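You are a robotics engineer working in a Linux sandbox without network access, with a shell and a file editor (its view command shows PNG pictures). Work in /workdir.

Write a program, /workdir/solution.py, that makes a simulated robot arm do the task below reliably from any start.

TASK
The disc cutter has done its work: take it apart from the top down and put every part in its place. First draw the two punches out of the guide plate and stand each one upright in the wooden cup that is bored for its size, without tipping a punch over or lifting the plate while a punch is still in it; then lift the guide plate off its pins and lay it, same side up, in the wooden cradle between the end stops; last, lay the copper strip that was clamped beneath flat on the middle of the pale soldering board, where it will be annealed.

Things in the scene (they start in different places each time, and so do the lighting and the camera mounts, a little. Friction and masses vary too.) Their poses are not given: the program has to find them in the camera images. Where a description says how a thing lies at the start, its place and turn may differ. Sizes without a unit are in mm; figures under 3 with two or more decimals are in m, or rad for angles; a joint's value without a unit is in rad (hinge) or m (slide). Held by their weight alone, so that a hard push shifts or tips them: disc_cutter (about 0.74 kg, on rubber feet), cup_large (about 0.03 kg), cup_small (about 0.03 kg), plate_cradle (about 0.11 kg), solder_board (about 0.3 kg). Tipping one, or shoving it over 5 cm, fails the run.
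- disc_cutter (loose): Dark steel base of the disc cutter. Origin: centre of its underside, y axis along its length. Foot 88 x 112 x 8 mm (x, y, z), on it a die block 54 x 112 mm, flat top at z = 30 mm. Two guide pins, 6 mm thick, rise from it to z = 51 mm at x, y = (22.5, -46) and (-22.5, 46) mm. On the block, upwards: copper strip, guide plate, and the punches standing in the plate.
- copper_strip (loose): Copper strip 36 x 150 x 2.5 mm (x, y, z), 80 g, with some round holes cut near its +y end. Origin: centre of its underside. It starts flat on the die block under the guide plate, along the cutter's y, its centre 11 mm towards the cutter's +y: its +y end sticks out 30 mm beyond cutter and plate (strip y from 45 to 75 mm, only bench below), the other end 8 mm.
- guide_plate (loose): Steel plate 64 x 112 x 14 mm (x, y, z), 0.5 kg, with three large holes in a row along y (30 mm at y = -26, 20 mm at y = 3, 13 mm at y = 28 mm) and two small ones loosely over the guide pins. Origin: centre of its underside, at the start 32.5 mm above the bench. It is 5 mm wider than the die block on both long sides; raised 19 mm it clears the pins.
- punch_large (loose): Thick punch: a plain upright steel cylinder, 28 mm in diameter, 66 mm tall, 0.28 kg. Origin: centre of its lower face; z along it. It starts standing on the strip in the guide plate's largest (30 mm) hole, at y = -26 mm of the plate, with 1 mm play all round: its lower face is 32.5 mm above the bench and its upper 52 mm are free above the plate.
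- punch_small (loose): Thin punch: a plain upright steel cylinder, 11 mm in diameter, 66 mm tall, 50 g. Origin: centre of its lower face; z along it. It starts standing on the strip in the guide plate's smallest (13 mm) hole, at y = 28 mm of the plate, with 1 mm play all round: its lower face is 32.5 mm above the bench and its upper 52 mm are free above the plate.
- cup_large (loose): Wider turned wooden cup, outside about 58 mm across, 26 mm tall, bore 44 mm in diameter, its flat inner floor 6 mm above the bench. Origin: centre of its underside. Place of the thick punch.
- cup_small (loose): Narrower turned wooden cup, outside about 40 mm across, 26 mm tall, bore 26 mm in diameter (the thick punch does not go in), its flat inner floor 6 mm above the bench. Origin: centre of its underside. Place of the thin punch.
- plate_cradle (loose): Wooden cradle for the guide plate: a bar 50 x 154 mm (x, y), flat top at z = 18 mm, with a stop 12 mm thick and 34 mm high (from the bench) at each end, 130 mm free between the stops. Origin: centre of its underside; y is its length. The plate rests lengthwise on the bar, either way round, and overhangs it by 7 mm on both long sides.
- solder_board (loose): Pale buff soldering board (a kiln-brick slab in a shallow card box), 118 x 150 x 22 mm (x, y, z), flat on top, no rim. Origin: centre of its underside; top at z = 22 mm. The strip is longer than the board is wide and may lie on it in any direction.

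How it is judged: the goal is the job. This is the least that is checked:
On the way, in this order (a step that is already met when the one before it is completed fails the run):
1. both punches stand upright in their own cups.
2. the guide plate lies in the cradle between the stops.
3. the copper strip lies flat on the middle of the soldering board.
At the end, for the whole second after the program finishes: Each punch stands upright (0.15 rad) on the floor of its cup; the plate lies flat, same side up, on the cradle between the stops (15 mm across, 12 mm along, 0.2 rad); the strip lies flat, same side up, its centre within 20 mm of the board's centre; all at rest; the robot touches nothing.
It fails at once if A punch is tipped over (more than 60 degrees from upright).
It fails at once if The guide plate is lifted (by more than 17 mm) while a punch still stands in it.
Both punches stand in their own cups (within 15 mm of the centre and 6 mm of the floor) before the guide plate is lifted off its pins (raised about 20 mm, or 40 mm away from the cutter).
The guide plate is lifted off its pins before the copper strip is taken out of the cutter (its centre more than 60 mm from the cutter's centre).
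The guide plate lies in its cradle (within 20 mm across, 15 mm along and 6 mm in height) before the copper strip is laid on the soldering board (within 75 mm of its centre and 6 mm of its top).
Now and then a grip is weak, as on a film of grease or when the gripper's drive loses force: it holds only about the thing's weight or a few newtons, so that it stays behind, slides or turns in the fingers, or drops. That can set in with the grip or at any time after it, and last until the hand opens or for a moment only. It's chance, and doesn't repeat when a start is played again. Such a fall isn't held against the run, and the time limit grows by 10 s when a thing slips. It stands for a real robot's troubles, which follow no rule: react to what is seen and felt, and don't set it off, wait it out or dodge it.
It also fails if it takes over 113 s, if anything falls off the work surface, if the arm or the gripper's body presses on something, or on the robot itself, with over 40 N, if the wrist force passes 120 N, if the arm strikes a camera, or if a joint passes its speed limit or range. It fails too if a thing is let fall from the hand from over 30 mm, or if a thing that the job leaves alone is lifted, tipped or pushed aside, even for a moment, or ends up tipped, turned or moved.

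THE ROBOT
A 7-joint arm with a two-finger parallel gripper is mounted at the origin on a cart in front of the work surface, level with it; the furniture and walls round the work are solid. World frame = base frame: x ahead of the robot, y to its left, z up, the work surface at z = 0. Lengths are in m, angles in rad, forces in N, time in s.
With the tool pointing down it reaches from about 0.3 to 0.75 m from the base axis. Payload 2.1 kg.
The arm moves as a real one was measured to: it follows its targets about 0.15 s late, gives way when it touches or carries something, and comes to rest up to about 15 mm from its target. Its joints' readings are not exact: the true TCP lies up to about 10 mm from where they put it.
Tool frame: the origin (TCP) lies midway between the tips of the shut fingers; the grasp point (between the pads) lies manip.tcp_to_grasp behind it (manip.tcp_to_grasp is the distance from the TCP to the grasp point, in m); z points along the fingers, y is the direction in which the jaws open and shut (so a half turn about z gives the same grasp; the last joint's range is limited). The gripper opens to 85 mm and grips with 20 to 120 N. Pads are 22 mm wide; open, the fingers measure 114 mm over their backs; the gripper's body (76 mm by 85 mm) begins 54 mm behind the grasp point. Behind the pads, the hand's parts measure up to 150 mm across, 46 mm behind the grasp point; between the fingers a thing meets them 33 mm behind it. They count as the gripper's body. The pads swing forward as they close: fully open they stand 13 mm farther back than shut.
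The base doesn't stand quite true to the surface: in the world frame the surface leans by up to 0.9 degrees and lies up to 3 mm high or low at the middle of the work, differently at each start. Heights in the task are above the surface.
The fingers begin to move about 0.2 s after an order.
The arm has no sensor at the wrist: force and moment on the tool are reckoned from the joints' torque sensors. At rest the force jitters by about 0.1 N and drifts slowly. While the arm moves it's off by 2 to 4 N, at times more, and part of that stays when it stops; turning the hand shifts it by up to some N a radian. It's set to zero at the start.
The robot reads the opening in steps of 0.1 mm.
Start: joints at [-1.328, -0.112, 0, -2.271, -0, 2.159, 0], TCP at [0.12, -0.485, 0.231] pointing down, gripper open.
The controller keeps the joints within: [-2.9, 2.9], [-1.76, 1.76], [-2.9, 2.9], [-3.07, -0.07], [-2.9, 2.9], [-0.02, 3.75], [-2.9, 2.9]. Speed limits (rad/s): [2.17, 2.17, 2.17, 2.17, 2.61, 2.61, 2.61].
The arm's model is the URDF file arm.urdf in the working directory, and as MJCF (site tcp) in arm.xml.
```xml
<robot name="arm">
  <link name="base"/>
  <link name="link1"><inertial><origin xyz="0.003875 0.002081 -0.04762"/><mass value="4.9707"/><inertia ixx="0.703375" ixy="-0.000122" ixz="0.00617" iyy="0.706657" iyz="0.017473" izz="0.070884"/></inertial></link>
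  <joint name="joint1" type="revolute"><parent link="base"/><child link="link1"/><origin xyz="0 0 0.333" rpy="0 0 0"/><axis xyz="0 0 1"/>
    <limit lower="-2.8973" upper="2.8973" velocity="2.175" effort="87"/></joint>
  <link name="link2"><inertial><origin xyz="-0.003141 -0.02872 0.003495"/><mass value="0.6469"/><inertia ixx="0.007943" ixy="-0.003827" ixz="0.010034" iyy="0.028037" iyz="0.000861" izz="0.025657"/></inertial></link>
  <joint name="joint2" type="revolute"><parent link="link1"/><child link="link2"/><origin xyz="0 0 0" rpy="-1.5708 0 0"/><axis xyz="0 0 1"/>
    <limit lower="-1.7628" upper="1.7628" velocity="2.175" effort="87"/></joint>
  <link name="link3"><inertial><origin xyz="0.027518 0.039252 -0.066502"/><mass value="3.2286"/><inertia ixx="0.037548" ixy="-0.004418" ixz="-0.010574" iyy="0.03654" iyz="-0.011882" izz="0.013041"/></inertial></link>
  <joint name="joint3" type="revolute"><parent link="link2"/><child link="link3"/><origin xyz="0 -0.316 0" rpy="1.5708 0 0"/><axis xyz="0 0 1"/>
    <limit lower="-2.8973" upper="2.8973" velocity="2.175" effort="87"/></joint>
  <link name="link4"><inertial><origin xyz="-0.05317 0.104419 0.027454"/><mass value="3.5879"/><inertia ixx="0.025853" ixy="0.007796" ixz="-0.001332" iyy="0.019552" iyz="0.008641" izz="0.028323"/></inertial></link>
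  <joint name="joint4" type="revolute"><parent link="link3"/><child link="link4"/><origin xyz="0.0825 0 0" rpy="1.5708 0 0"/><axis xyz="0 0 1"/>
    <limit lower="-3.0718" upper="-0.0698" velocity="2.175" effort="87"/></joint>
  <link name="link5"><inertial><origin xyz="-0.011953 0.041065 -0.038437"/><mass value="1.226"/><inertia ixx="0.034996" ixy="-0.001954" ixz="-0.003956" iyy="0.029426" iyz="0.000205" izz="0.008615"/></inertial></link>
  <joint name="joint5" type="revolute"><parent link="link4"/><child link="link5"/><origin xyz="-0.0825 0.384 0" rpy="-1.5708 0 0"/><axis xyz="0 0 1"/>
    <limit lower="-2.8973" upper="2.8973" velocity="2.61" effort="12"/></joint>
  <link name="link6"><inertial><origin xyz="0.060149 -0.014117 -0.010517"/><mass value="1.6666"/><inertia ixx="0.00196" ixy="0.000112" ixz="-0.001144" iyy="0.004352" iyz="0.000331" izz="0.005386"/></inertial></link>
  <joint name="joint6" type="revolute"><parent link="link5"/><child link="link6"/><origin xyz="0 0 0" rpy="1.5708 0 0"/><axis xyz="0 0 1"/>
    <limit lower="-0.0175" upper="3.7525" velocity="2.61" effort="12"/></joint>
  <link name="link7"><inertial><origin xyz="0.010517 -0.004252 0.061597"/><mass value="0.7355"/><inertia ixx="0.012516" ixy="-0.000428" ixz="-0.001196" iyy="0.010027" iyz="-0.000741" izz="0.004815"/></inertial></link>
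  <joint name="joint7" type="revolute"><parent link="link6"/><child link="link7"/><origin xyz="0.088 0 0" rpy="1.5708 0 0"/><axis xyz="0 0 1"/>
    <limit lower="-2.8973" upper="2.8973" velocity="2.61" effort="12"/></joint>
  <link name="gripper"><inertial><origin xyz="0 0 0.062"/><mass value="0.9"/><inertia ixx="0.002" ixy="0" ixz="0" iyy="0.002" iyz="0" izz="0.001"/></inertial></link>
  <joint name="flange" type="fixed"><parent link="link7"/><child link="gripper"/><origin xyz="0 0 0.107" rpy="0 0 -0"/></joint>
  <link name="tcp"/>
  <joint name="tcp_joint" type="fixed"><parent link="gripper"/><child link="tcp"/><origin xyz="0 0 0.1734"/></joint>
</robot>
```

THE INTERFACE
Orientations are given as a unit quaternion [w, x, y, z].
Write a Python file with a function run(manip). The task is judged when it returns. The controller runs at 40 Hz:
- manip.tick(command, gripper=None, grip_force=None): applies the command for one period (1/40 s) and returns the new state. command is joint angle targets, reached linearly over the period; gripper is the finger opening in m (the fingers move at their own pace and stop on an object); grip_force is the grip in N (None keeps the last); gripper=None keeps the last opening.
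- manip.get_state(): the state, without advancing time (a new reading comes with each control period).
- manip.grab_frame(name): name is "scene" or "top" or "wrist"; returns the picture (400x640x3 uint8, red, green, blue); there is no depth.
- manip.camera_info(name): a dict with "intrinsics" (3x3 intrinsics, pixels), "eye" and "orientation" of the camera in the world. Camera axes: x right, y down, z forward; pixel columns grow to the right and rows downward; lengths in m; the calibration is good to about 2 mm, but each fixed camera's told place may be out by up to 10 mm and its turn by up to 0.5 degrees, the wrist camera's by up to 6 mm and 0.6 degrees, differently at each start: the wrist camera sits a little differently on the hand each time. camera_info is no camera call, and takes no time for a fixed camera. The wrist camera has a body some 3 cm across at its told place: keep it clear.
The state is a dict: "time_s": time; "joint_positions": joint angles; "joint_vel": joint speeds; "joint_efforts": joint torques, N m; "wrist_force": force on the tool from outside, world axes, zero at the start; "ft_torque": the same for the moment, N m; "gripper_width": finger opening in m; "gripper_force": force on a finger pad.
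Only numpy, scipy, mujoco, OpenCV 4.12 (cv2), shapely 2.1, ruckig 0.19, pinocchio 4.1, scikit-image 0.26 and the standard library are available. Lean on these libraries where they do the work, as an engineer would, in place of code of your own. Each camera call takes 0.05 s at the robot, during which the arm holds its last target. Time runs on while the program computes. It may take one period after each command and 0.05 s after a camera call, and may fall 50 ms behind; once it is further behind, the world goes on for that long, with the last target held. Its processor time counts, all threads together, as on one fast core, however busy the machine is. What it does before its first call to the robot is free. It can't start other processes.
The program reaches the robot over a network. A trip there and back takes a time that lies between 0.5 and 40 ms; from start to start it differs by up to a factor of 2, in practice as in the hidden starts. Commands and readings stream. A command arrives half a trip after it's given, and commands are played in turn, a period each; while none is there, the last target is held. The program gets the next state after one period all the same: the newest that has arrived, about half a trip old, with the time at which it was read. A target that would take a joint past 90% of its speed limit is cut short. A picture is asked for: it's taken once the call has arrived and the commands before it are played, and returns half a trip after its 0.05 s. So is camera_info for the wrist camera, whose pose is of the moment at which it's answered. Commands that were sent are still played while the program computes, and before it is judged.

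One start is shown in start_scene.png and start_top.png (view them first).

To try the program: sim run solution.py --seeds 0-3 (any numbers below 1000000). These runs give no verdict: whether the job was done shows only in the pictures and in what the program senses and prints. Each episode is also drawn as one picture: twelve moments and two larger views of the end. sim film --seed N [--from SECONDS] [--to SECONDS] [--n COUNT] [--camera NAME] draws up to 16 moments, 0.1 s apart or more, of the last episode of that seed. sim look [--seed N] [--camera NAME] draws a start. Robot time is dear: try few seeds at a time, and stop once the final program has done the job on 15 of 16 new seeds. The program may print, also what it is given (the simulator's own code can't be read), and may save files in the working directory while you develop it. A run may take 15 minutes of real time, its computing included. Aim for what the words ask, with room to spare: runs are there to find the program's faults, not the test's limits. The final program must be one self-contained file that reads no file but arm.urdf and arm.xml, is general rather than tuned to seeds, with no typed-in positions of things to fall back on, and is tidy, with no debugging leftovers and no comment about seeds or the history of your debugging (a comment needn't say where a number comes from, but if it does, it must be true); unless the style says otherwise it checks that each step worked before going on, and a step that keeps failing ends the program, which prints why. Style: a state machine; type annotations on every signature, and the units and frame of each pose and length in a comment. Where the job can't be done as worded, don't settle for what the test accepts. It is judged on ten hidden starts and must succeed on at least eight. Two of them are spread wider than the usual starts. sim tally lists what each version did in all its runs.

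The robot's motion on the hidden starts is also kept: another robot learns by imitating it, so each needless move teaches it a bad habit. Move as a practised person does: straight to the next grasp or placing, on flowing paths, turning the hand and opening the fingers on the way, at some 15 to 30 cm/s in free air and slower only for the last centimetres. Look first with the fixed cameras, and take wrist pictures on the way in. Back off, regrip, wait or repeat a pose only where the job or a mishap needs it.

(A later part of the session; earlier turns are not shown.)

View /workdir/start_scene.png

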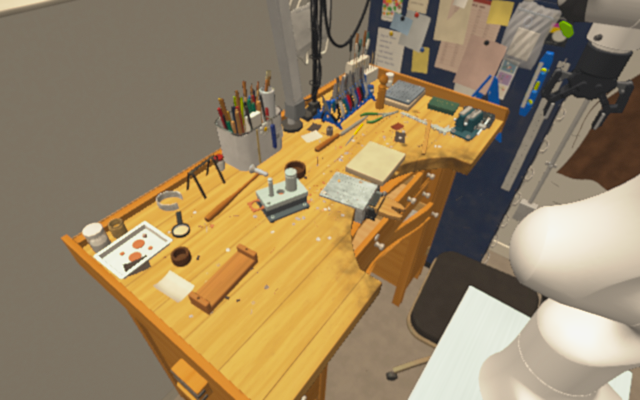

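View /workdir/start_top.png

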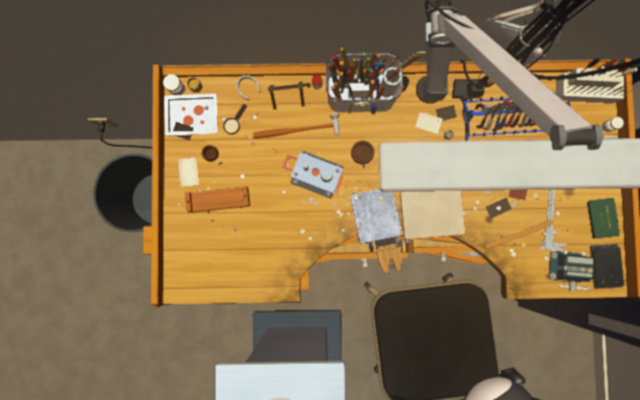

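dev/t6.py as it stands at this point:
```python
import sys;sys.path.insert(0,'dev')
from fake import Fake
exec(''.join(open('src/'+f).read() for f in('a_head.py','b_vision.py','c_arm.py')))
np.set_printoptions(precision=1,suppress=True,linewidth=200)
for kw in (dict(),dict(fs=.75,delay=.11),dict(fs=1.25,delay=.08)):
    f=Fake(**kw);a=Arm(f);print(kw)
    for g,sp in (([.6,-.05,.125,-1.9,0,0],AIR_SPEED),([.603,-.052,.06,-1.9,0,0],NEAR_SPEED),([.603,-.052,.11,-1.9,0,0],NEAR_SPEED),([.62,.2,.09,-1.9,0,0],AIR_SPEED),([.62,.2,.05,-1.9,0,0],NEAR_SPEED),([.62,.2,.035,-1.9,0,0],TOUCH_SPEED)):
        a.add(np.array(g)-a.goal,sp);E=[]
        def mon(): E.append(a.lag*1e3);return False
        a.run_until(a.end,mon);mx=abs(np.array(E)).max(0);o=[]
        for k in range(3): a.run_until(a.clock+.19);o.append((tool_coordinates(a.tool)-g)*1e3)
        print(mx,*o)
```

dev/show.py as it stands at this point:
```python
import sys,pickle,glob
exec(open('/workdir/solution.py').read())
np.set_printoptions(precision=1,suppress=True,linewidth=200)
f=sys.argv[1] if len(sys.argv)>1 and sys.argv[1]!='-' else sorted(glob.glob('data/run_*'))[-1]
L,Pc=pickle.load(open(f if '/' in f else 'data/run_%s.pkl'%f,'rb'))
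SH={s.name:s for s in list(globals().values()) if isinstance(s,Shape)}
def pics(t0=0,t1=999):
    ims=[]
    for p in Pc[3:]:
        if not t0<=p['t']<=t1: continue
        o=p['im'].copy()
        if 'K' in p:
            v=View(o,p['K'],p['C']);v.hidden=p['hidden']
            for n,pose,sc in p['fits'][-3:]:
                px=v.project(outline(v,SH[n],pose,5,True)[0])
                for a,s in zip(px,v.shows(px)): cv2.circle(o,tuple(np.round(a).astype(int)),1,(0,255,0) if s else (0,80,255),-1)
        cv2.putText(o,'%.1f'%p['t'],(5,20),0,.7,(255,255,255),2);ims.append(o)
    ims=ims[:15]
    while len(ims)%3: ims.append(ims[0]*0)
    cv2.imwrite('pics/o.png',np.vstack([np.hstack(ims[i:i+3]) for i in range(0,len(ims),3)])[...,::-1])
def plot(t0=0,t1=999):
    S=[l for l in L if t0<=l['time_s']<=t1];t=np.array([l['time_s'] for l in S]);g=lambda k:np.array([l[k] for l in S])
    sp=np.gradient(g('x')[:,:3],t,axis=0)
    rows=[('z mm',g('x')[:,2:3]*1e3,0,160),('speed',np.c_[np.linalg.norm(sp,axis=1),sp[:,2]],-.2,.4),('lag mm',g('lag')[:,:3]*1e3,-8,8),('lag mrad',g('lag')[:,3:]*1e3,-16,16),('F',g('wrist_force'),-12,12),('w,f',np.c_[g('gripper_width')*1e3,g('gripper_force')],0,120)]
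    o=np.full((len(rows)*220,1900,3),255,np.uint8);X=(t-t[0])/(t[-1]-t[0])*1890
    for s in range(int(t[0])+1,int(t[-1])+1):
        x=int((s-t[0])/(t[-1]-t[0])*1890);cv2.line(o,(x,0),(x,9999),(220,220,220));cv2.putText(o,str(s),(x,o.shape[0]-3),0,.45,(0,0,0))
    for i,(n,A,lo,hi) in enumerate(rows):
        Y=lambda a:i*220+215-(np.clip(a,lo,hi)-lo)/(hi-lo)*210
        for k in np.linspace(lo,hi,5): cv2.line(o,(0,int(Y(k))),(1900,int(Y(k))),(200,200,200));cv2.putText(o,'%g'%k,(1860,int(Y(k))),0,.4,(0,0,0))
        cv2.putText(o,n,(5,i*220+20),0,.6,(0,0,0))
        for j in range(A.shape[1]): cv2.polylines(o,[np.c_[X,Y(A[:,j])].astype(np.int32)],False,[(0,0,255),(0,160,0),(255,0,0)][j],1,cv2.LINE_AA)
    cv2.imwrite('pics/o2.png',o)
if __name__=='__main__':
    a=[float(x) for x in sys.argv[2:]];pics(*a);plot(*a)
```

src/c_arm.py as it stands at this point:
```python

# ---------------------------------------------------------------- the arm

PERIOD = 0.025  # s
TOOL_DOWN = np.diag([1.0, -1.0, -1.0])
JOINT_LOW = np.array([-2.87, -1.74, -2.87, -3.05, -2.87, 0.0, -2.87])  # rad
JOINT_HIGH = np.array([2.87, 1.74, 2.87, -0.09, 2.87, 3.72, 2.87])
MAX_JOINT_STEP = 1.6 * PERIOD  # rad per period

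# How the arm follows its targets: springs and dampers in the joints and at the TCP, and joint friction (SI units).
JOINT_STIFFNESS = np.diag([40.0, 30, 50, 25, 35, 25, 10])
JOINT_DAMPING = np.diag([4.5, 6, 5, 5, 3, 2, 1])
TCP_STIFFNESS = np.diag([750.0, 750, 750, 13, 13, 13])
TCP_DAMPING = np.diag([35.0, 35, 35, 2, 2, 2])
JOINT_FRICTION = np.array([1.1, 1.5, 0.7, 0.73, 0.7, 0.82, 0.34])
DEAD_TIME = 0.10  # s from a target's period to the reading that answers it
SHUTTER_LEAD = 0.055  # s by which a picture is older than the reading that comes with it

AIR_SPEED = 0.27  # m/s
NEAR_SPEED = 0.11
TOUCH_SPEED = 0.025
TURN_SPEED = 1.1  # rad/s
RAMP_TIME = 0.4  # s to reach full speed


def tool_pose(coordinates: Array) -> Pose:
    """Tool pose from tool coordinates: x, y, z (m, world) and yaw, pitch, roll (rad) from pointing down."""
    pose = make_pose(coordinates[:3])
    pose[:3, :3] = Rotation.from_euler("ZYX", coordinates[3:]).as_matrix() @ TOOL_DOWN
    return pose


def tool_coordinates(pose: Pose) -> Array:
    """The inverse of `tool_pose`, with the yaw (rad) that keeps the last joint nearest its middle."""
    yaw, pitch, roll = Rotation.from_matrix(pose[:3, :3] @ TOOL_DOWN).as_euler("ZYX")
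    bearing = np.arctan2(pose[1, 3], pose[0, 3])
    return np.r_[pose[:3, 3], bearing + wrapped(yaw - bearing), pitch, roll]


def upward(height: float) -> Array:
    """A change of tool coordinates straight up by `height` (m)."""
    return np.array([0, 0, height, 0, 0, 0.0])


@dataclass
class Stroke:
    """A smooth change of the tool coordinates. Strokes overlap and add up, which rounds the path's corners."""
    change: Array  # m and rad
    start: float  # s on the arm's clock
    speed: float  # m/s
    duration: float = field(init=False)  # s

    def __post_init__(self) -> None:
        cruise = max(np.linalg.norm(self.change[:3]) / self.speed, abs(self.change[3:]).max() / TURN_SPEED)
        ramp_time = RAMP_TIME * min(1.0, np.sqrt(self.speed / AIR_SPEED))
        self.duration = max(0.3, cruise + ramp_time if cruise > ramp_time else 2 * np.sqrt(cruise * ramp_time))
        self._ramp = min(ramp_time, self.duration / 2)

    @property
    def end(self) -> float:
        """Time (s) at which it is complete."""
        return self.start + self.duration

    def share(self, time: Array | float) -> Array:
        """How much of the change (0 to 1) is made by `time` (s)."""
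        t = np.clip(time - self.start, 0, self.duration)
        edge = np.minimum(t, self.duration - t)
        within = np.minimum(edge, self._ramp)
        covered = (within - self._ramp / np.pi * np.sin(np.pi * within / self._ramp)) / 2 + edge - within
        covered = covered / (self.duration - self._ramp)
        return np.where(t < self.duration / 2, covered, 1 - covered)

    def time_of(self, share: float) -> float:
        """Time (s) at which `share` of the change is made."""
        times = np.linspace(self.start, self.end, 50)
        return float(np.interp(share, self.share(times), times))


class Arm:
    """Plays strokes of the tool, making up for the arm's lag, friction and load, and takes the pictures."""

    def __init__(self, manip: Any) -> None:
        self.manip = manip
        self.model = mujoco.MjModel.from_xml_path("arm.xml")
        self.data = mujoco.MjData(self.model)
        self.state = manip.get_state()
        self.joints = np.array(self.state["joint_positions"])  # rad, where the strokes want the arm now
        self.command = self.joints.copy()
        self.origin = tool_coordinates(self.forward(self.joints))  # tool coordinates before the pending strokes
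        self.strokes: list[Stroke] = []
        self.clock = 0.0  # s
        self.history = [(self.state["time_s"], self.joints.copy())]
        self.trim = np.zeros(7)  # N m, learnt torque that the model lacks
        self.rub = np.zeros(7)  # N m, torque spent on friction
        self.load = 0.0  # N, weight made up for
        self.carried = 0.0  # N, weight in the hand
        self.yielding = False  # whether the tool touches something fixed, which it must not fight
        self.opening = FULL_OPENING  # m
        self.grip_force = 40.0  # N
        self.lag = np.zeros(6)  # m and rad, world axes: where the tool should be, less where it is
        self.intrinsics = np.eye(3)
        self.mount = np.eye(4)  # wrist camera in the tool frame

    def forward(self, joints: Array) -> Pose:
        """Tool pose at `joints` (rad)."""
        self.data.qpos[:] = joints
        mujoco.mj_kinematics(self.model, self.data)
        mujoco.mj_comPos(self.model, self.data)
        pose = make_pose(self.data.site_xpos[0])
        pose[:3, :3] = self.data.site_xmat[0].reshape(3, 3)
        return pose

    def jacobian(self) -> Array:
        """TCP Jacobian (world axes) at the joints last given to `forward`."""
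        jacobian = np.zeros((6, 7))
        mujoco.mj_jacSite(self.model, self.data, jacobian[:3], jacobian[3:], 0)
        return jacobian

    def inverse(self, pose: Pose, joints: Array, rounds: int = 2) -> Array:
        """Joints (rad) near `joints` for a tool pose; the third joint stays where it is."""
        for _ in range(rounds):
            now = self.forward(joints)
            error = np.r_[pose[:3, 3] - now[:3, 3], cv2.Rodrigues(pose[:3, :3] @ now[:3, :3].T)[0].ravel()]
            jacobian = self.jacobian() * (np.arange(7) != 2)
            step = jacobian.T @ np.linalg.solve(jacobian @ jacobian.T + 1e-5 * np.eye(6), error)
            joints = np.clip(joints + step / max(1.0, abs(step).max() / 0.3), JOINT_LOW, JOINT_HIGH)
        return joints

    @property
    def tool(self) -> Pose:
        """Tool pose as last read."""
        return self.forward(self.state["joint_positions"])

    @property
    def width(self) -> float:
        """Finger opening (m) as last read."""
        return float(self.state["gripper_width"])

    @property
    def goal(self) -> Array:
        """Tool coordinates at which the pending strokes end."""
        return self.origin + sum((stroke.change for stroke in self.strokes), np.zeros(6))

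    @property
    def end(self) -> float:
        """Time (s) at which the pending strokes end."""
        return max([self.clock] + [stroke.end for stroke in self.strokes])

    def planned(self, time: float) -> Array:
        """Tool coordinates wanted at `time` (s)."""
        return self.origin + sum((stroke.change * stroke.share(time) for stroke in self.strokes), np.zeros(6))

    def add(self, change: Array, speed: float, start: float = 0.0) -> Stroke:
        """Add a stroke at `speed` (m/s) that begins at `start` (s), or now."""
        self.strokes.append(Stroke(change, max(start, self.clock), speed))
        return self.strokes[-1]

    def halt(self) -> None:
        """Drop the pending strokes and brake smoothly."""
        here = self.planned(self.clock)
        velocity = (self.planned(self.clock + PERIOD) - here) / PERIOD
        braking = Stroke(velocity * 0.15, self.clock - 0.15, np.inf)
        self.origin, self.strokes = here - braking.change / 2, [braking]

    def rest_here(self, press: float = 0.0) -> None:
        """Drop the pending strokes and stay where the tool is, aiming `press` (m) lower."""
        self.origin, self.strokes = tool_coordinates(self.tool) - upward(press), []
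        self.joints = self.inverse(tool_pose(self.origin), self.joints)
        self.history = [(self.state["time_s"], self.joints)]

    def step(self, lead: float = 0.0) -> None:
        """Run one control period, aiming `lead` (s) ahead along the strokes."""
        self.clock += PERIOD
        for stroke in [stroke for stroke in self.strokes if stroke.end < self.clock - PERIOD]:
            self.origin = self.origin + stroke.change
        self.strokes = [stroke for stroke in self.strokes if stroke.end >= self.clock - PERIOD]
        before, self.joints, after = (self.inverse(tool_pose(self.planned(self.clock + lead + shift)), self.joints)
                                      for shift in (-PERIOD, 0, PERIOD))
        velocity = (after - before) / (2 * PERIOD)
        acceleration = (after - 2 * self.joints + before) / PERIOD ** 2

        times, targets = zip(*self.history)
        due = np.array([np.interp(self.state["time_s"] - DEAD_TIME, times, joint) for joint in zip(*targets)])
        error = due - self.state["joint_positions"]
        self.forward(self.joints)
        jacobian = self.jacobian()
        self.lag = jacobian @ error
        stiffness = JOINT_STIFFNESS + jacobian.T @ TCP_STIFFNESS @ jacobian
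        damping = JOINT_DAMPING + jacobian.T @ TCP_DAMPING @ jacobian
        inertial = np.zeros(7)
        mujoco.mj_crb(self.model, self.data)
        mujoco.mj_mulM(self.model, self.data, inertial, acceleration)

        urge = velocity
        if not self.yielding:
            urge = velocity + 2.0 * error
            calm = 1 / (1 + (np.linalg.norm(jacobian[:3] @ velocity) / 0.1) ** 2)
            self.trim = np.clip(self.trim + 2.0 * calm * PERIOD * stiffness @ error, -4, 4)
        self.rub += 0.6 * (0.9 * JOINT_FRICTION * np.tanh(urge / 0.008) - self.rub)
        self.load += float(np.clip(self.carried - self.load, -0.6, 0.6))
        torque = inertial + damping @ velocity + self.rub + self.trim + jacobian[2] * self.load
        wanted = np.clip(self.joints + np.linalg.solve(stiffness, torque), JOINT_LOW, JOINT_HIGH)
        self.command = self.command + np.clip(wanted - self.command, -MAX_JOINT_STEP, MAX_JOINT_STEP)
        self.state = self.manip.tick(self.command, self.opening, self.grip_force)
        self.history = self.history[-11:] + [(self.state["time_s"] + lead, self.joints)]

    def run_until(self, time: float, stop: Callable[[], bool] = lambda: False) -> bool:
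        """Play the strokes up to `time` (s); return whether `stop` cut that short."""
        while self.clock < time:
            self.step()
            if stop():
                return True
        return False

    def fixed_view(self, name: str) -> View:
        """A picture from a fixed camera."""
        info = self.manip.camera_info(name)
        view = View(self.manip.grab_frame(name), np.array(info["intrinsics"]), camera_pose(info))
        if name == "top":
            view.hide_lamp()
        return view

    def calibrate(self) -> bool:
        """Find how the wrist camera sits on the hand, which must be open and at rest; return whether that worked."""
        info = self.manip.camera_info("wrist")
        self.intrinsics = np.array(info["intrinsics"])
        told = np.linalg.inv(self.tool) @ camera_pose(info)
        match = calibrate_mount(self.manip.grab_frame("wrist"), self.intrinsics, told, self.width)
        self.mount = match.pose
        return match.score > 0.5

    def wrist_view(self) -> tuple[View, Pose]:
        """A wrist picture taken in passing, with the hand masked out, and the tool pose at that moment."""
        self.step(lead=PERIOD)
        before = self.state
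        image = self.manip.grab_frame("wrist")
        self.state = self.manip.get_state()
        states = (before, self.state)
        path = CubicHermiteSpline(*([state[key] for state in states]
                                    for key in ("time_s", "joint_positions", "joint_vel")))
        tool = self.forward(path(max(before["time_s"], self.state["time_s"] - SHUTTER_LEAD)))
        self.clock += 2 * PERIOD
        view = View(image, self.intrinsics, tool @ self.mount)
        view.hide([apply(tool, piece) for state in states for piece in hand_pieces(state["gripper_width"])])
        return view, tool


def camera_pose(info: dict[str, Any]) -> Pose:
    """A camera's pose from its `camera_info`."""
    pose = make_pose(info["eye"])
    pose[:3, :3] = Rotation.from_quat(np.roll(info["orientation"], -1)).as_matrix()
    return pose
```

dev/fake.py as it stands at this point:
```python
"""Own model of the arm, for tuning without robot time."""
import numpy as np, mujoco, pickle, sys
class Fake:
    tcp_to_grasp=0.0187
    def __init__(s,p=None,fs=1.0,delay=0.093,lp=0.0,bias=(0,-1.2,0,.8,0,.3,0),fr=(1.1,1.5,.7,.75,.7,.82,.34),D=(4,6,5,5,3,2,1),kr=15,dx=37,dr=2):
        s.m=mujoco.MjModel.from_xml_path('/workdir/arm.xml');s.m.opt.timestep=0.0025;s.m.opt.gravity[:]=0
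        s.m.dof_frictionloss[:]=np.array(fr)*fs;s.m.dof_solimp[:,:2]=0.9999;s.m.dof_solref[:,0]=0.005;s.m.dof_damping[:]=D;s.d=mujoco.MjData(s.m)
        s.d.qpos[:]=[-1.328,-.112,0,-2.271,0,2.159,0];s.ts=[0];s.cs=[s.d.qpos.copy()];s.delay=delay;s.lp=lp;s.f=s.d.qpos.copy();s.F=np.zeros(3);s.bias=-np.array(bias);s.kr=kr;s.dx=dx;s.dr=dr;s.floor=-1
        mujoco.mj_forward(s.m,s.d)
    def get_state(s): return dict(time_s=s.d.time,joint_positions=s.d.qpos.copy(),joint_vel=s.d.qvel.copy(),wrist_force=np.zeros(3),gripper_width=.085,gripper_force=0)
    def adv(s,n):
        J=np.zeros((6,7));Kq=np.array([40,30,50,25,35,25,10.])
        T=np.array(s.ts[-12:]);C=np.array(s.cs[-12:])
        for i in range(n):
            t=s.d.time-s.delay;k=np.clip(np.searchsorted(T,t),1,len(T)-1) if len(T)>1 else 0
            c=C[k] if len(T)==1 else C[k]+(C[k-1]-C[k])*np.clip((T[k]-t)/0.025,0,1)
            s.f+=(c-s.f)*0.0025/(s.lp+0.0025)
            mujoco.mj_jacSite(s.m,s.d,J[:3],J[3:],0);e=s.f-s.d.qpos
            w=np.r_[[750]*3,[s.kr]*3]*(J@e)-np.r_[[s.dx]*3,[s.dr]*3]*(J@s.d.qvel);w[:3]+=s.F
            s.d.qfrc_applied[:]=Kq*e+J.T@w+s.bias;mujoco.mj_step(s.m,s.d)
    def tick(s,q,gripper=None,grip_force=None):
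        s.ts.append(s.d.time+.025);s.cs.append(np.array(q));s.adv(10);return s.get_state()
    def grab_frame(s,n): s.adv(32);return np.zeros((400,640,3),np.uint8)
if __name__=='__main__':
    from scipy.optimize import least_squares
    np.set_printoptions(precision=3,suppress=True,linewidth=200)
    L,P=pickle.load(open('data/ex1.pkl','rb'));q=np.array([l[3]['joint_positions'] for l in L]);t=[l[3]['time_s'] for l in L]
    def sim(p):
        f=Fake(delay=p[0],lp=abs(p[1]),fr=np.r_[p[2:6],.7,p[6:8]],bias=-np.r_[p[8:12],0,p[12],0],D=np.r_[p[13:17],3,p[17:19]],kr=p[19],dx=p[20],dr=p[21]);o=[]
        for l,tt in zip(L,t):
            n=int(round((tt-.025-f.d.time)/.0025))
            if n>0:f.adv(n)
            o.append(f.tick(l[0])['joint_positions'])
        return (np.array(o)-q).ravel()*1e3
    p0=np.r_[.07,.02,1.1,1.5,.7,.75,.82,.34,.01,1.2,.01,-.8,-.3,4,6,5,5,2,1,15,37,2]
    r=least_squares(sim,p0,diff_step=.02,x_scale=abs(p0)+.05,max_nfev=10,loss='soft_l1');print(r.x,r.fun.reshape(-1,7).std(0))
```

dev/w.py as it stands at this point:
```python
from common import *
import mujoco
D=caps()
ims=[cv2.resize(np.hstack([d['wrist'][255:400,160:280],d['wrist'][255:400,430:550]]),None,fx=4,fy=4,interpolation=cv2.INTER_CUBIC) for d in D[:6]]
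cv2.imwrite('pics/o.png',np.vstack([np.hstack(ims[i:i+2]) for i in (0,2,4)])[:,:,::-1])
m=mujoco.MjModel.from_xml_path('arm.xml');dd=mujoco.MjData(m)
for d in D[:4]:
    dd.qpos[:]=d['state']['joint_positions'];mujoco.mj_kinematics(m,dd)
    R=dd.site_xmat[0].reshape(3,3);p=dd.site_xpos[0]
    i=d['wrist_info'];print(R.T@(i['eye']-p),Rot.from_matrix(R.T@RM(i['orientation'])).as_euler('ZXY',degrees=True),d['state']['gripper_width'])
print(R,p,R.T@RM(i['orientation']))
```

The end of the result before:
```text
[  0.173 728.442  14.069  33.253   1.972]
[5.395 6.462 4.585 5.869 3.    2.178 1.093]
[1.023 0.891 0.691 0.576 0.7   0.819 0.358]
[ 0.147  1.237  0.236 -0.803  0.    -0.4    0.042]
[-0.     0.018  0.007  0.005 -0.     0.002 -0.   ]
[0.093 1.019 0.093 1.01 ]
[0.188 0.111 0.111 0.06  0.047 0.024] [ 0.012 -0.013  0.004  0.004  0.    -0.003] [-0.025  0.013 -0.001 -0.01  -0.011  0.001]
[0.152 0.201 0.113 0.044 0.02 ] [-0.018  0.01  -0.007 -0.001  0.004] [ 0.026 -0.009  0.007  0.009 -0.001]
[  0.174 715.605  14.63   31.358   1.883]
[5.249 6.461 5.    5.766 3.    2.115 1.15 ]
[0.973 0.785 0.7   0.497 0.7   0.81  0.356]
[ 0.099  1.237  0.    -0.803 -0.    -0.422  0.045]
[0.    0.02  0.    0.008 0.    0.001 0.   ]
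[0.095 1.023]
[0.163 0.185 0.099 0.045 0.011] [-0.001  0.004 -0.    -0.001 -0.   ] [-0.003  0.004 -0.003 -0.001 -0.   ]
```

```bash
cd /workdir; cat > dev/x.py <<'E'
exec(open('dev/show.py').read().split("if __name__")[0])
from fake import Fake
a=Arm(Fake());q=L[0]['joint_positions']
for l in L:
    if 11.7<l['time_s']<12.9:
        r=a.inverse(tool_pose(l['ref']),l['joint_positions']*(np.arange(7)!=2),6)
        print('%.3f'%l['time_s'],l['y'],((l['cmd']-r)*1e3)[[1,3,5]],((l['cmd']-l['joint_positions'])*1e3)[[1,3,5]],l['joint_vel'][[1,3,5]]*1e3,l['trim']*10,l['lag']*1e3)
E
python dev/x.py; python -c "import mujoco;print(mujoco.__version__)"
```

```text
11.708 False [ 9.7  8.3 22.3] [13.2 11.3 27.2] [1.7 4.5 7.4] [  3.8 -21.3   0.5  27.5  -0.6  18.1  -1.1] [ 2.1  0.3 -0.5 -0.4 -4.6  1.1]
11.733 False [ 9.7  8.2 22.6] [13.1 11.1 27.3] [2.6 3.4 8.8] [  3.9 -21.4   0.7  27.9  -0.5  18.3  -1.1] [ 2.   0.3 -0.5 -0.3 -4.4  1.1]
11.758 False [ 9.7  8.2 22.8] [13.2 11.1 27.2] [0.4 0.9 3.9] [  4.1 -21.4   0.8  28.2  -0.5  18.6  -1.2] [ 1.9  0.3 -0.6 -0.3 -4.1  1.1]
11.783 True [ 4.1  4.2 18.9] [ 7.5  7.  22.8] [-1.1  8.6 13.1] [  4.1 -21.4   0.8  28.2  -0.5  18.6  -1.2] [ 1.8  0.3 -0.6 -0.3 -3.8  1.1]
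11.808 True [ 1.8  2.6 17.3] [ 5.3  5.2 21.1] [5.1 6.3 5.9] [  4.1 -21.4   0.8  28.2  -0.5  18.6  -1.2] [ 1.7  0.3 -0.7 -0.2 -3.3  1.1]
11.833 True [ 0.9  2.  16.6] [ 4.3  4.5 20.2] [ 4.3 -0.3  7.1] [  4.1 -21.4   0.8  28.2  -0.5  18.6  -1.2] [ 1.5  0.3 -0.8 -0.2 -2.9  1.1]
11.858 True [ 0.6  1.7 16.4] [ 3.8  4.2 19.8] [4.8 0.8 5.2] [  4.1 -21.4   0.8  28.2  -0.5  18.6  -1.2] [ 1.4  0.3 -0.8 -0.2 -2.7  1.1]
11.883 True [-8.5 -0.8  8.1] [-8.6 -0.8  8. ] [-2.2  1.5  3.2] [  4.1 -21.4   0.8  28.2  -0.5  18.6  -1.2] [ 0. -0.  0. -0. -0. -0.]
11.908 True [-16.2  -2.8   0.4] [-16.5  -2.8   0. ] [0.4 0.4 2. ] [  4.1 -21.4   0.8  28.2  -0.5  18.6  -1.2] [-0.  0.  0.  0.  0. -0.]
11.933 True [-21.5  -3.4  -5.3] [-22.5  -3.4  -6.4] [-1.8  2.1  1.3] [  4.1 -21.4   0.8  28.2  -0.5  18.6  -1.2] [-0.   0.  -0.   0.   0.1 -0. ]
11.958 True [-25.   -2.9 -10. ] [-27.2  -2.8 -12.5] [-1.9  2.4 -3. ] [  4.1 -21.4   0.8  28.2  -0.5  18.6  -1.2] [-0.   0.  -0.   0.   0.1 -0. ]
11.983 True [-27.1  -1.8 -14. ] [-31.3  -1.6 -18.6] [ 4.1 10.1  0.3] [  4.1 -21.4   0.8  28.2  -0.5  18.6  -1.2] [-0.   0.  -0.   0.   0.1 -0. ]
12.008 True [-27.9  -0.3 -17.1] [-34.7  -0.3 -24.6] [-4.  20.8 -0.4] [  4.1 -21.4   0.8  28.2  -0.5  18.6  -1.2] [-0.1  0.  -0.1  0.   0.3 -0. ]
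12.033 True [-27.4   1.4 -19.1] [-37.2   1.  -30.3] [-20.9  32.1  -1.9] [  4.1 -21.4   0.8  28.2  -0.5  18.6  -1.2] [-0.4  0.  -0.1  0.1  0.7 -0. ]
12.058 True [-25.5   3.3 -20.2] [-38.5   2.6 -35.8] [-40.5  33.4   1.1] [  4.1 -21.4   0.8  28.2  -0.5  18.6  -1.2] [-0.8  0.1 -0.2  0.2  1.7 -0. ]
12.083 True [-22.5   5.6 -20.3] [-38.4   4.6 -40.7] [-68.8  26.5  -9.1] [  4.1 -21.4   0.8  28.2  -0.5  18.6  -1.2] [-1.4  0.2 -0.3  0.4  3.3  0. ]
12.108 True [-18.8   7.8 -19.8] [-37.1   6.9 -44.2] [-101.     9.3 -111.7] [  4.1 -21.4   0.8  28.2  -0.5  18.6  -1.2] [-2.2  0.2 -0.5  0.6  5.5 -0. ]
12.133 True [-17.4   8.7 -19.6] [-37.5   8.3 -46.1] [-125.4    6.1 -124.2] [  4.1 -21.4   0.8  28.2  -0.5  18.6  -1.2] [-2.6  0.3 -0.4  0.7  6.9 -0. ]
12.158 True [-17.1   9.  -19.8] [-38.5   9.3 -48.4] [-141.7   11.6 -138.5] [  4.1 -21.4   0.8  28.2  -0.5  18.6  -1.2] [-2.6  0.2 -0.1  0.7  6.7 -0.1]
12.183 True [-16.9   9.3 -19.9] [-39.2  10.  -50. ] [-153.8   21.1 -165.1] [  4.1 -21.4   0.8  28.2  -0.5  18.6  -1.2] [-2.6  0.2  0.3  0.7  7.  -0.2]
12.208 True [-16.8   9.6 -20. ] [-39.6  10.6 -51.2] [-155.7   29.7 -177.4] [  4.1 -21.4   0.8  28.2  -0.5  18.6  -1.2] [-2.7  0.1  0.8  0.7  7.2 -0.2]
12.233 True [-16.6   9.9 -20.1] [-40.   11.1 -52.3] [-155.5   41.6 -134.4] [  4.1 -21.4   0.8  28.2  -0.5  18.6  -1.2] [-2.7  0.1  1.2  0.8  7.3 -0.3]
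12.258 True [-16.4  10.2 -20.2] [-40.4  11.1 -54.8] [-153.9   63.8 -112. ] [  4.1 -21.4   0.8  28.2  -0.5  18.6  -1.2] [-2.9  0.1  1.5  0.8  7.7 -0.3]
12.283 True [-16.2  10.5 -20.3] [-40.7  10.7 -57.3] [-156.7   74.5 -132.8] [  4.1 -21.4   0.8  28.2  -0.5  18.6  -1.2] [-3.6  0.2  1.5  1.   9.7 -0.3]
12.308 True [-16.   10.8 -20.4] [-40.9  10.2 -59.3] [-158.2   81.6 -158. ] [  4.1 -21.4   0.8  28.2  -0.5  18.6  -1.2] [-4.6  0.3  1.4  1.3 12.2 -0.3]
12.333 True [-14.8  11.5 -20.2] [-40.1  10.  -60.2] [-161.2   82.7 -184. ] [  4.1 -21.4   0.8  28.2  -0.5  18.6  -1.2] [-5.4  0.4  1.1  1.5 14.4 -0.3]
12.358 True [-10.7  13.3 -18.7] [-36.1  11.  -59.4] [-165.    77.9 -199.6] [  4.1 -21.4   0.8  28.2  -0.5  18.6  -1.2] [-6.2  0.5  0.8  1.7 16.2 -0.3]
12.383 True [ -6.2  14.9 -16.6] [-31.4  11.9 -57.2] [-170.9   75.2 -213.9] [  4.1 -21.4   0.8  28.2  -0.5  18.6  -1.2] [-6.8  0.6  0.5  1.9 17.4 -0.3]
12.408 True [ -2.   16.  -14.2] [-26.5  12.4 -54.1] [-173.2   69.7 -221.4] [  4.1 -21.4   0.8  28.2  -0.5  18.6  -1.2] [-7.2  0.6  0.3  2.  18.3 -0.3]
12.433 True [  1.9  17.4 -12.1] [-21.3  13.1 -50.4] [-172.    65.  -224.2] [  4.1 -21.4   0.8  28.2  -0.5  18.6  -1.2] [-7.5  0.6  0.   2.  18.9 -0.3]
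12.458 False [  4.7  17.9 -10.9] [-16.7  13.1 -46.8] [-165.3   58.7 -221.7] [  4.  -20.9   0.8  27.   -0.5  17.7  -1.2] [-7.7  0.7 -0.1  2.1 19.2 -0.3]
12.483 False [ 6.  17.6 -9.9] [-13.2  12.2 -42.8] [-147.5   53.7 -209.8] [  4.  -20.4   0.7  25.6  -0.6  16.7  -1.2] [-7.7  0.7 -0.2  2.1 19.3 -0.3]
12.508 False [ 6.5 17.6 -9.9] [-10.2  11.7 -39.5] [-129.    43.7 -189.4] [  3.9 -19.8   0.7  24.3  -0.6  15.8  -1.2] [-7.7  0.7 -0.2  2.1 19.1 -0.3]
12.533 False [  6.1  18.  -11.1] [ -8.   11.7 -37.2] [-102.7   38.5 -163.7] [  3.9 -19.4   0.7  23.1  -0.6  14.9  -1.2] [-7.6  0.7 -0.2  2.1 18.7 -0.3]
12.558 False [ 10.9  24.9 -16. ] [ -0.7  18.6 -38.9] [ -74.4   34.9 -136. ] [  3.9 -19.    0.7  22.1  -0.6  14.2  -1.2] [-7.5  0.7 -0.1  2.1 18.3 -0.2]
12.583 False [ 18.8  35.6 -22.8] [  9.3  29.5 -43.1] [ -48.7   26.8 -112.4] [  3.8 -18.7   0.6  21.4  -0.6  13.7  -1.2] [-7.3  0.8  0.1  2.1 17.6  0.1]
12.608 False [ 23.9  42.2 -26.9] [ 16.3  37.  -45.2] [-25.3  20.7 -85.2] [  3.8 -18.6   0.6  20.9  -0.6  13.3  -1.2] [-7.1  0.8  0.2  2.  16.8  0.4]
12.633 False [ 27.5  46.8 -29.7] [ 21.5  42.8 -46.6] [ -5.4  20.8 -68.1] [  3.8 -18.4   0.7  20.5  -0.6  13.   -1.2] [-6.8  1.   0.3  2.  15.9  0.6]
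12.658 False [ 30.1  50.4 -31.9] [ 25.5  48.  -47.9] [  5.4  19.8 -72.9] [  3.9 -18.4   0.7  20.2  -0.6  12.8  -1.2] [-6.4  1.4  0.4  2.  14.9  0.8]
12.683 False [ 32.3  53.6 -34. ] [ 29.3  53.4 -48.8] [ -3.8  16.6 -86.6] [  3.9 -18.3   0.7  20.   -0.6  12.6  -1.2] [-6.   1.8  0.5  1.9 13.8  1. ]
12.708 False [ 34.2  56.5 -35.8] [ 33.2  58.8 -49.4] [   6.3   36.1 -104.9] [  4.  -18.3   0.8  19.8  -0.6  12.5  -1.2] [-5.3  2.3  0.5  1.8 12.2  1.3]
12.733 False [ 35.8  59.1 -37.5] [ 36.9  63.9 -49.7] [  17.2   57.1 -109. ] [  4.1 -18.2   0.9  19.7  -0.5  12.4  -1.2] [-4.5  2.8  0.5  1.6 10.4  1.6]
12.758 False [ 37.1  61.2 -38.9] [ 40.2  68.5 -49.8] [  31.2   81.9 -105.4] [  4.2 -18.2   1.   19.6  -0.5  12.3  -1.2] [-3.6  3.3  0.4  1.4  8.6  1.9]
12.783 False [ 37.9  62.8 -40. ] [ 42.9  72.3 -49.8] [  50.5  107.1 -102.8] [  4.3 -18.2   1.1  19.5  -0.5  12.3  -1.2] [-2.9  3.8  0.2  1.2  7.   2.2]
12.808 False [ 38.3  63.8 -40.7] [ 45.   75.3 -49.8] [  69.9  135.5 -100.3] [  4.4 -18.1   1.2  19.4  -0.5  12.2  -1.2] [-2.3  4.1  0.1  1.   5.6  2.5]
12.833 False [ 39.3  65.4 -41.7] [ 47.4  78.6 -50.2] [ 88.  160.2 -96.8] [  4.5 -18.1   1.3  19.4  -0.5  12.2  -1.2] [-1.9  4.4 -0.1  0.8  4.6  2.6]
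12.858 False [ 40.4  67.2 -42.9] [ 49.8  81.9 -50.9] [105.9 180.7 -95.4] [  4.6 -18.1   1.4  19.3  -0.4  12.1  -1.2] [-1.5  4.5 -0.2  0.7  3.7  2.7]
12.883 False [ 41.7  69.1 -44. ] [ 52.   85.1 -51.8] [119.4 199.7 -92.4] [  4.8 -18.1   1.6  19.2  -0.4  12.1  -1.2] [-1.3  4.5 -0.3  0.6  3.1  2.6]
3.10.0
```

```bash
cd /workdir; python - <<'E'
s=open('src/c_arm.py').read()
s=s.replace("in the joints and at the TCP,","in the joints and at the flange,")
s=s.replace("np.diag([4.5, 6, 5, 5, 3, 2, 1])","np.diag([5.3, 6.4, 5, 5.8, 3, 2.1, 1.1])")
s=s.replace("TCP_STIFFNESS = np.diag([750.0, 750, 750, 13, 13, 13])","FLANGE_STIFFNESS = np.diag([730.0, 730, 730, 14.5, 14.5, 14.5])").replace("TCP_DAMPING = np.diag([35.0, 35, 35, 2, 2, 2])","FLANGE_DAMPING = np.diag([33.0, 33, 33, 2, 2, 2])")
s=s.replace("[1.1, 1.5, 0.7, 0.73, 0.7, 0.82, 0.34]","[1.05, 1.55, 0.7, 0.7, 0.7, 0.83, 0.35]").replace("DEAD_TIME = 0.10 ","FLANGE_TO_TCP = 0.1734  # m\nDEAD_TIME = 0.095 ")
s=s.replace('''        self.forward(self.joints)
        jacobian = self.jacobian()
        self.lag = jacobian @ error
        stiffness = JOINT_STIFFNESS + jacobian.T @ TCP_STIFFNESS @ jacobian
        damping = JOINT_DAMPING + jacobian.T @ TCP_DAMPING @ jacobian
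''','''        fingers = self.forward(self.joints)[:3, 2] * FLANGE_TO_TCP
        jacobian = self.jacobian()
        self.lag = jacobian @ error
        flange = np.vstack([jacobian[:3] + np.cross(fingers, jacobian[3:], axisb=0, axisc=0), jacobian[3:]])
        stiffness = JOINT_STIFFNESS + flange.T @ FLANGE_STIFFNESS @ flange
        damping = JOINT_DAMPING + flange.T @ FLANGE_DAMPING @ flange
''').replace("mj_crb(","mj_makeM(")
open('src/c_arm.py','w').write(s)
s=open('dev/fake.py').read().replace("mujoco.mj_jacSite(s.m,s.d,J[:3],J[3:],0)","mujoco.mj_jacBody(s.m,s.d,J[:3],J[3:],8)");open('dev/fake.py','w').write(s)
E
python dev/t6.py
cat > dev/x.py <<'E'
exec(open('dev/show.py').read().split("if __name__")[0])
def V(p,hide=True):
    v=View(p['im'],p['K'],p['C']);v.hidden=p['hidden'].copy();return v
for p in Pc[3:]:
    for n,pose,sc in p['fits']:
        if n=='cradle':
            for w,l,h in((.025,.077,.033),(.0245,.0765,.033),(.024,.076,.033),(.0245,.0765,.032)):
                S=Shape('c',Tone.RED,(box(both(w),both(l),(0,CRADLE_BAR)),box(both(w),(.065,l),(0,h)),box(both(w),(-l,-.065),(0,h))))
                m=refine(V(p),S,pose,.004);print(m.pose[:3,3]*1e3,m.score,yaw_of(m.pose)*57.3)
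            cv2.imwrite('pics/o.png',cv2.resize(p['im'][90:180,280:450,::-1],None,fx=8,fy=8,interpolation=cv2.INTER_CUBIC))
        if n=='guide plate': print(p['t'],pose[:3,3]*1e3)
E
python dev/x.py
```

View /workdir/pics/o.png

```text
{}
[1.4 1.3 2.8 7.5 5.8 2.9] [-0.8 -0.3 -1.1  1.4 -0.5 -2.1] [-0.8 -0.3 -1.1  1.4 -0.5 -2.1] [-0.8 -0.3 -1.1  1.4 -0.5 -2.1]
[0.8 1.3 1.8 0.2 2.2 1.4] [0.  1.1 0.7 1.  0.1 0.2] [-0.   0.6  0.7  0.1  0.1  0.2] [-0.   0.6  0.7  0.1  0.1  0.2]
[0.3 0.6 1.6 0.3 1.7 0.4] [ 0.1  0.2 -0.7 -0.6  0.2  1.3] [ 0.1  0.1 -0.7 -0.7  0.2  1.3] [ 0.1  0.1 -0.7 -0.7  0.2  1.3]
[1.4 2.2 1.4 0.5 1.3 2.2] [ 0.3 -1.2  0.5  0.2 -0.8 -0.8] [ 0.3 -1.2  0.5  0.2 -0.8 -0.8] [ 0.2 -0.8  0.5  0.7 -0.5 -1. ]
[0.2 0.8 0.6 0.4 1.9 1.3] [ 0.1 -0.3  0.1  1.4 -0.2 -0.7] [ 0.1 -0.1  0.1  1.6 -0.2 -0.7] [ 0.1 -0.1  0.1  1.7 -0.2 -0.7]
[0.1 0.2 0.6 0.4 1.3 1.8] [ 0.  -0.  -0.   1.4  0.4  0.1] [ 0.   0.  -0.   1.4  0.4  0.1] [ 0.   0.  -0.   1.3  0.4  0.1]
{'fs': 0.75, 'delay': 0.11}
[2.2 2.4 2.6 3.7 9.3 3.2] [ 0.8  1.4 -1.3 -0.4 -0.5 -0.3] [-0.2  0.7  0.2  1.4  0.2  2.5] [-0.3  0.4  0.3  0.8  0.3  2.6]
[0.9 0.5 1.3 0.8 3.1 1. ] [ 0.2  0.1 -1.1 -0.5 -0.3  1.1] [-0.5  0.2 -1.3 -0.5 -0.8 -1.2] [-0.3  0.2 -0.8 -0.5 -0.7 -0.5]
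[1.8 0.2 0.9 0.5 5.  0.8] [-0.2  0.   1.4 -0.8 -0.5 -0.1] [ 0.6 -0.1  1.  -0.9  0.1  2.2] [ 0.5 -0.1  0.7 -0.9 -0.   1.7]
[2.  4.4 1.5 1.  3.7 1.1] [ 0.1  1.3 -0.7  1.7  0.3 -1.1] [-0.6  1.1  0.4  1.7  1.2  0.1] [-0.6  1.1  0.4  1.7  1.2  0.1]
[0.9 1.2 1.5 2.2 4.9 1.7] [-0.2  0.6 -1.   0.9  1.   0.6] [-0.9  0.  -1.3  0.5 -1.  -1.9] [-0.7  0.1 -1.   0.5 -0.7 -1.4]
[0.7 0.3 1.4 1.  2.6 0.5] [ 0.1  0.1 -0.4  0.2  0.9  1.1] [-0.1  0.  -0.4  0.2  0.6  0.6] [-0.1  0.  -0.4  0.2  0.6  0.6]
{'fs': 1.25, 'delay': 0.08}
[ 3.1  3.3  3.6 12.3  8.7  3.4] [-1.  -1.7 -0.7  4.6  0.8  3.5] [-0.9 -1.4 -0.3  3.3  0.7  2.8] [-0.6 -0.7  0.2  2.5  0.6  2.6]
[2.7 1.  1.  0.8 9.3 2.5] [-0.9  1.   1.2  2.5 -1.3 -5.4] [-0.4  1.   1.4  2.5 -0.9 -3.5] [-0.1  1.   1.5  2.5 -0.6 -2.5]
[3.4 1.  2.9 0.8 9.5 2.5] [ 1.8  0.6 -1.6  2.1  1.3  5.1] [ 1.   0.2 -1.5  1.5  0.6  2.9] [ 0.8  0.2 -1.1  1.4  0.4  2.3]
[ 0.9  2.6  2.4  0.5  2.4 11.3] [-0.9 -2.6  1.4 -6.4 -0.7 -0.7] [-1.3 -1.9  0.8 -5.1 -1.3 -1.4] [-1.2 -1.3  0.5 -4.3 -1.1 -1.5]
[1.9 1.3 1.4 1.9 6.7 4.4] [-0.8 -0.5  0.7 -3.5 -2.7 -4.1] [-0.4 -0.2  0.9 -3.3 -1.8 -2.9] [-0.2 -0.1  0.9 -3.2 -1.3 -2.3]
[0.5 0.2 1.5 0.6 2.6 3.2] [ 0.4  0.2  0.3 -1.8  0.6  0.3] [ 0.4  0.2  0.3 -1.6  0.6  0.3] [ 0.3  0.2  0.3 -1.4  0.6  0.3]
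3.3 [615.9 -93.5  38.9]
3.3 [615.9 -93.6  38.8]
3.8333 [617.3 -94.3  40.7]
10.6083 [620.  -94.4  41.4]
16.8667 [619.2 -94.   39.7]
[ 575.1 -425.    -2.5] 0.9292929172515869 6.770192142096038
[ 574.8 -424.3    0.7] 0.8989899158477783 6.863109354449011
[ 574.5 -423.6    3.5] 0.939393937587738 6.852730838542547
[ 574.8 -424.3    0.8] 0.868686854839325 6.8344263728130645
21.9083 [ 574.4 -423.5   22.5]
```

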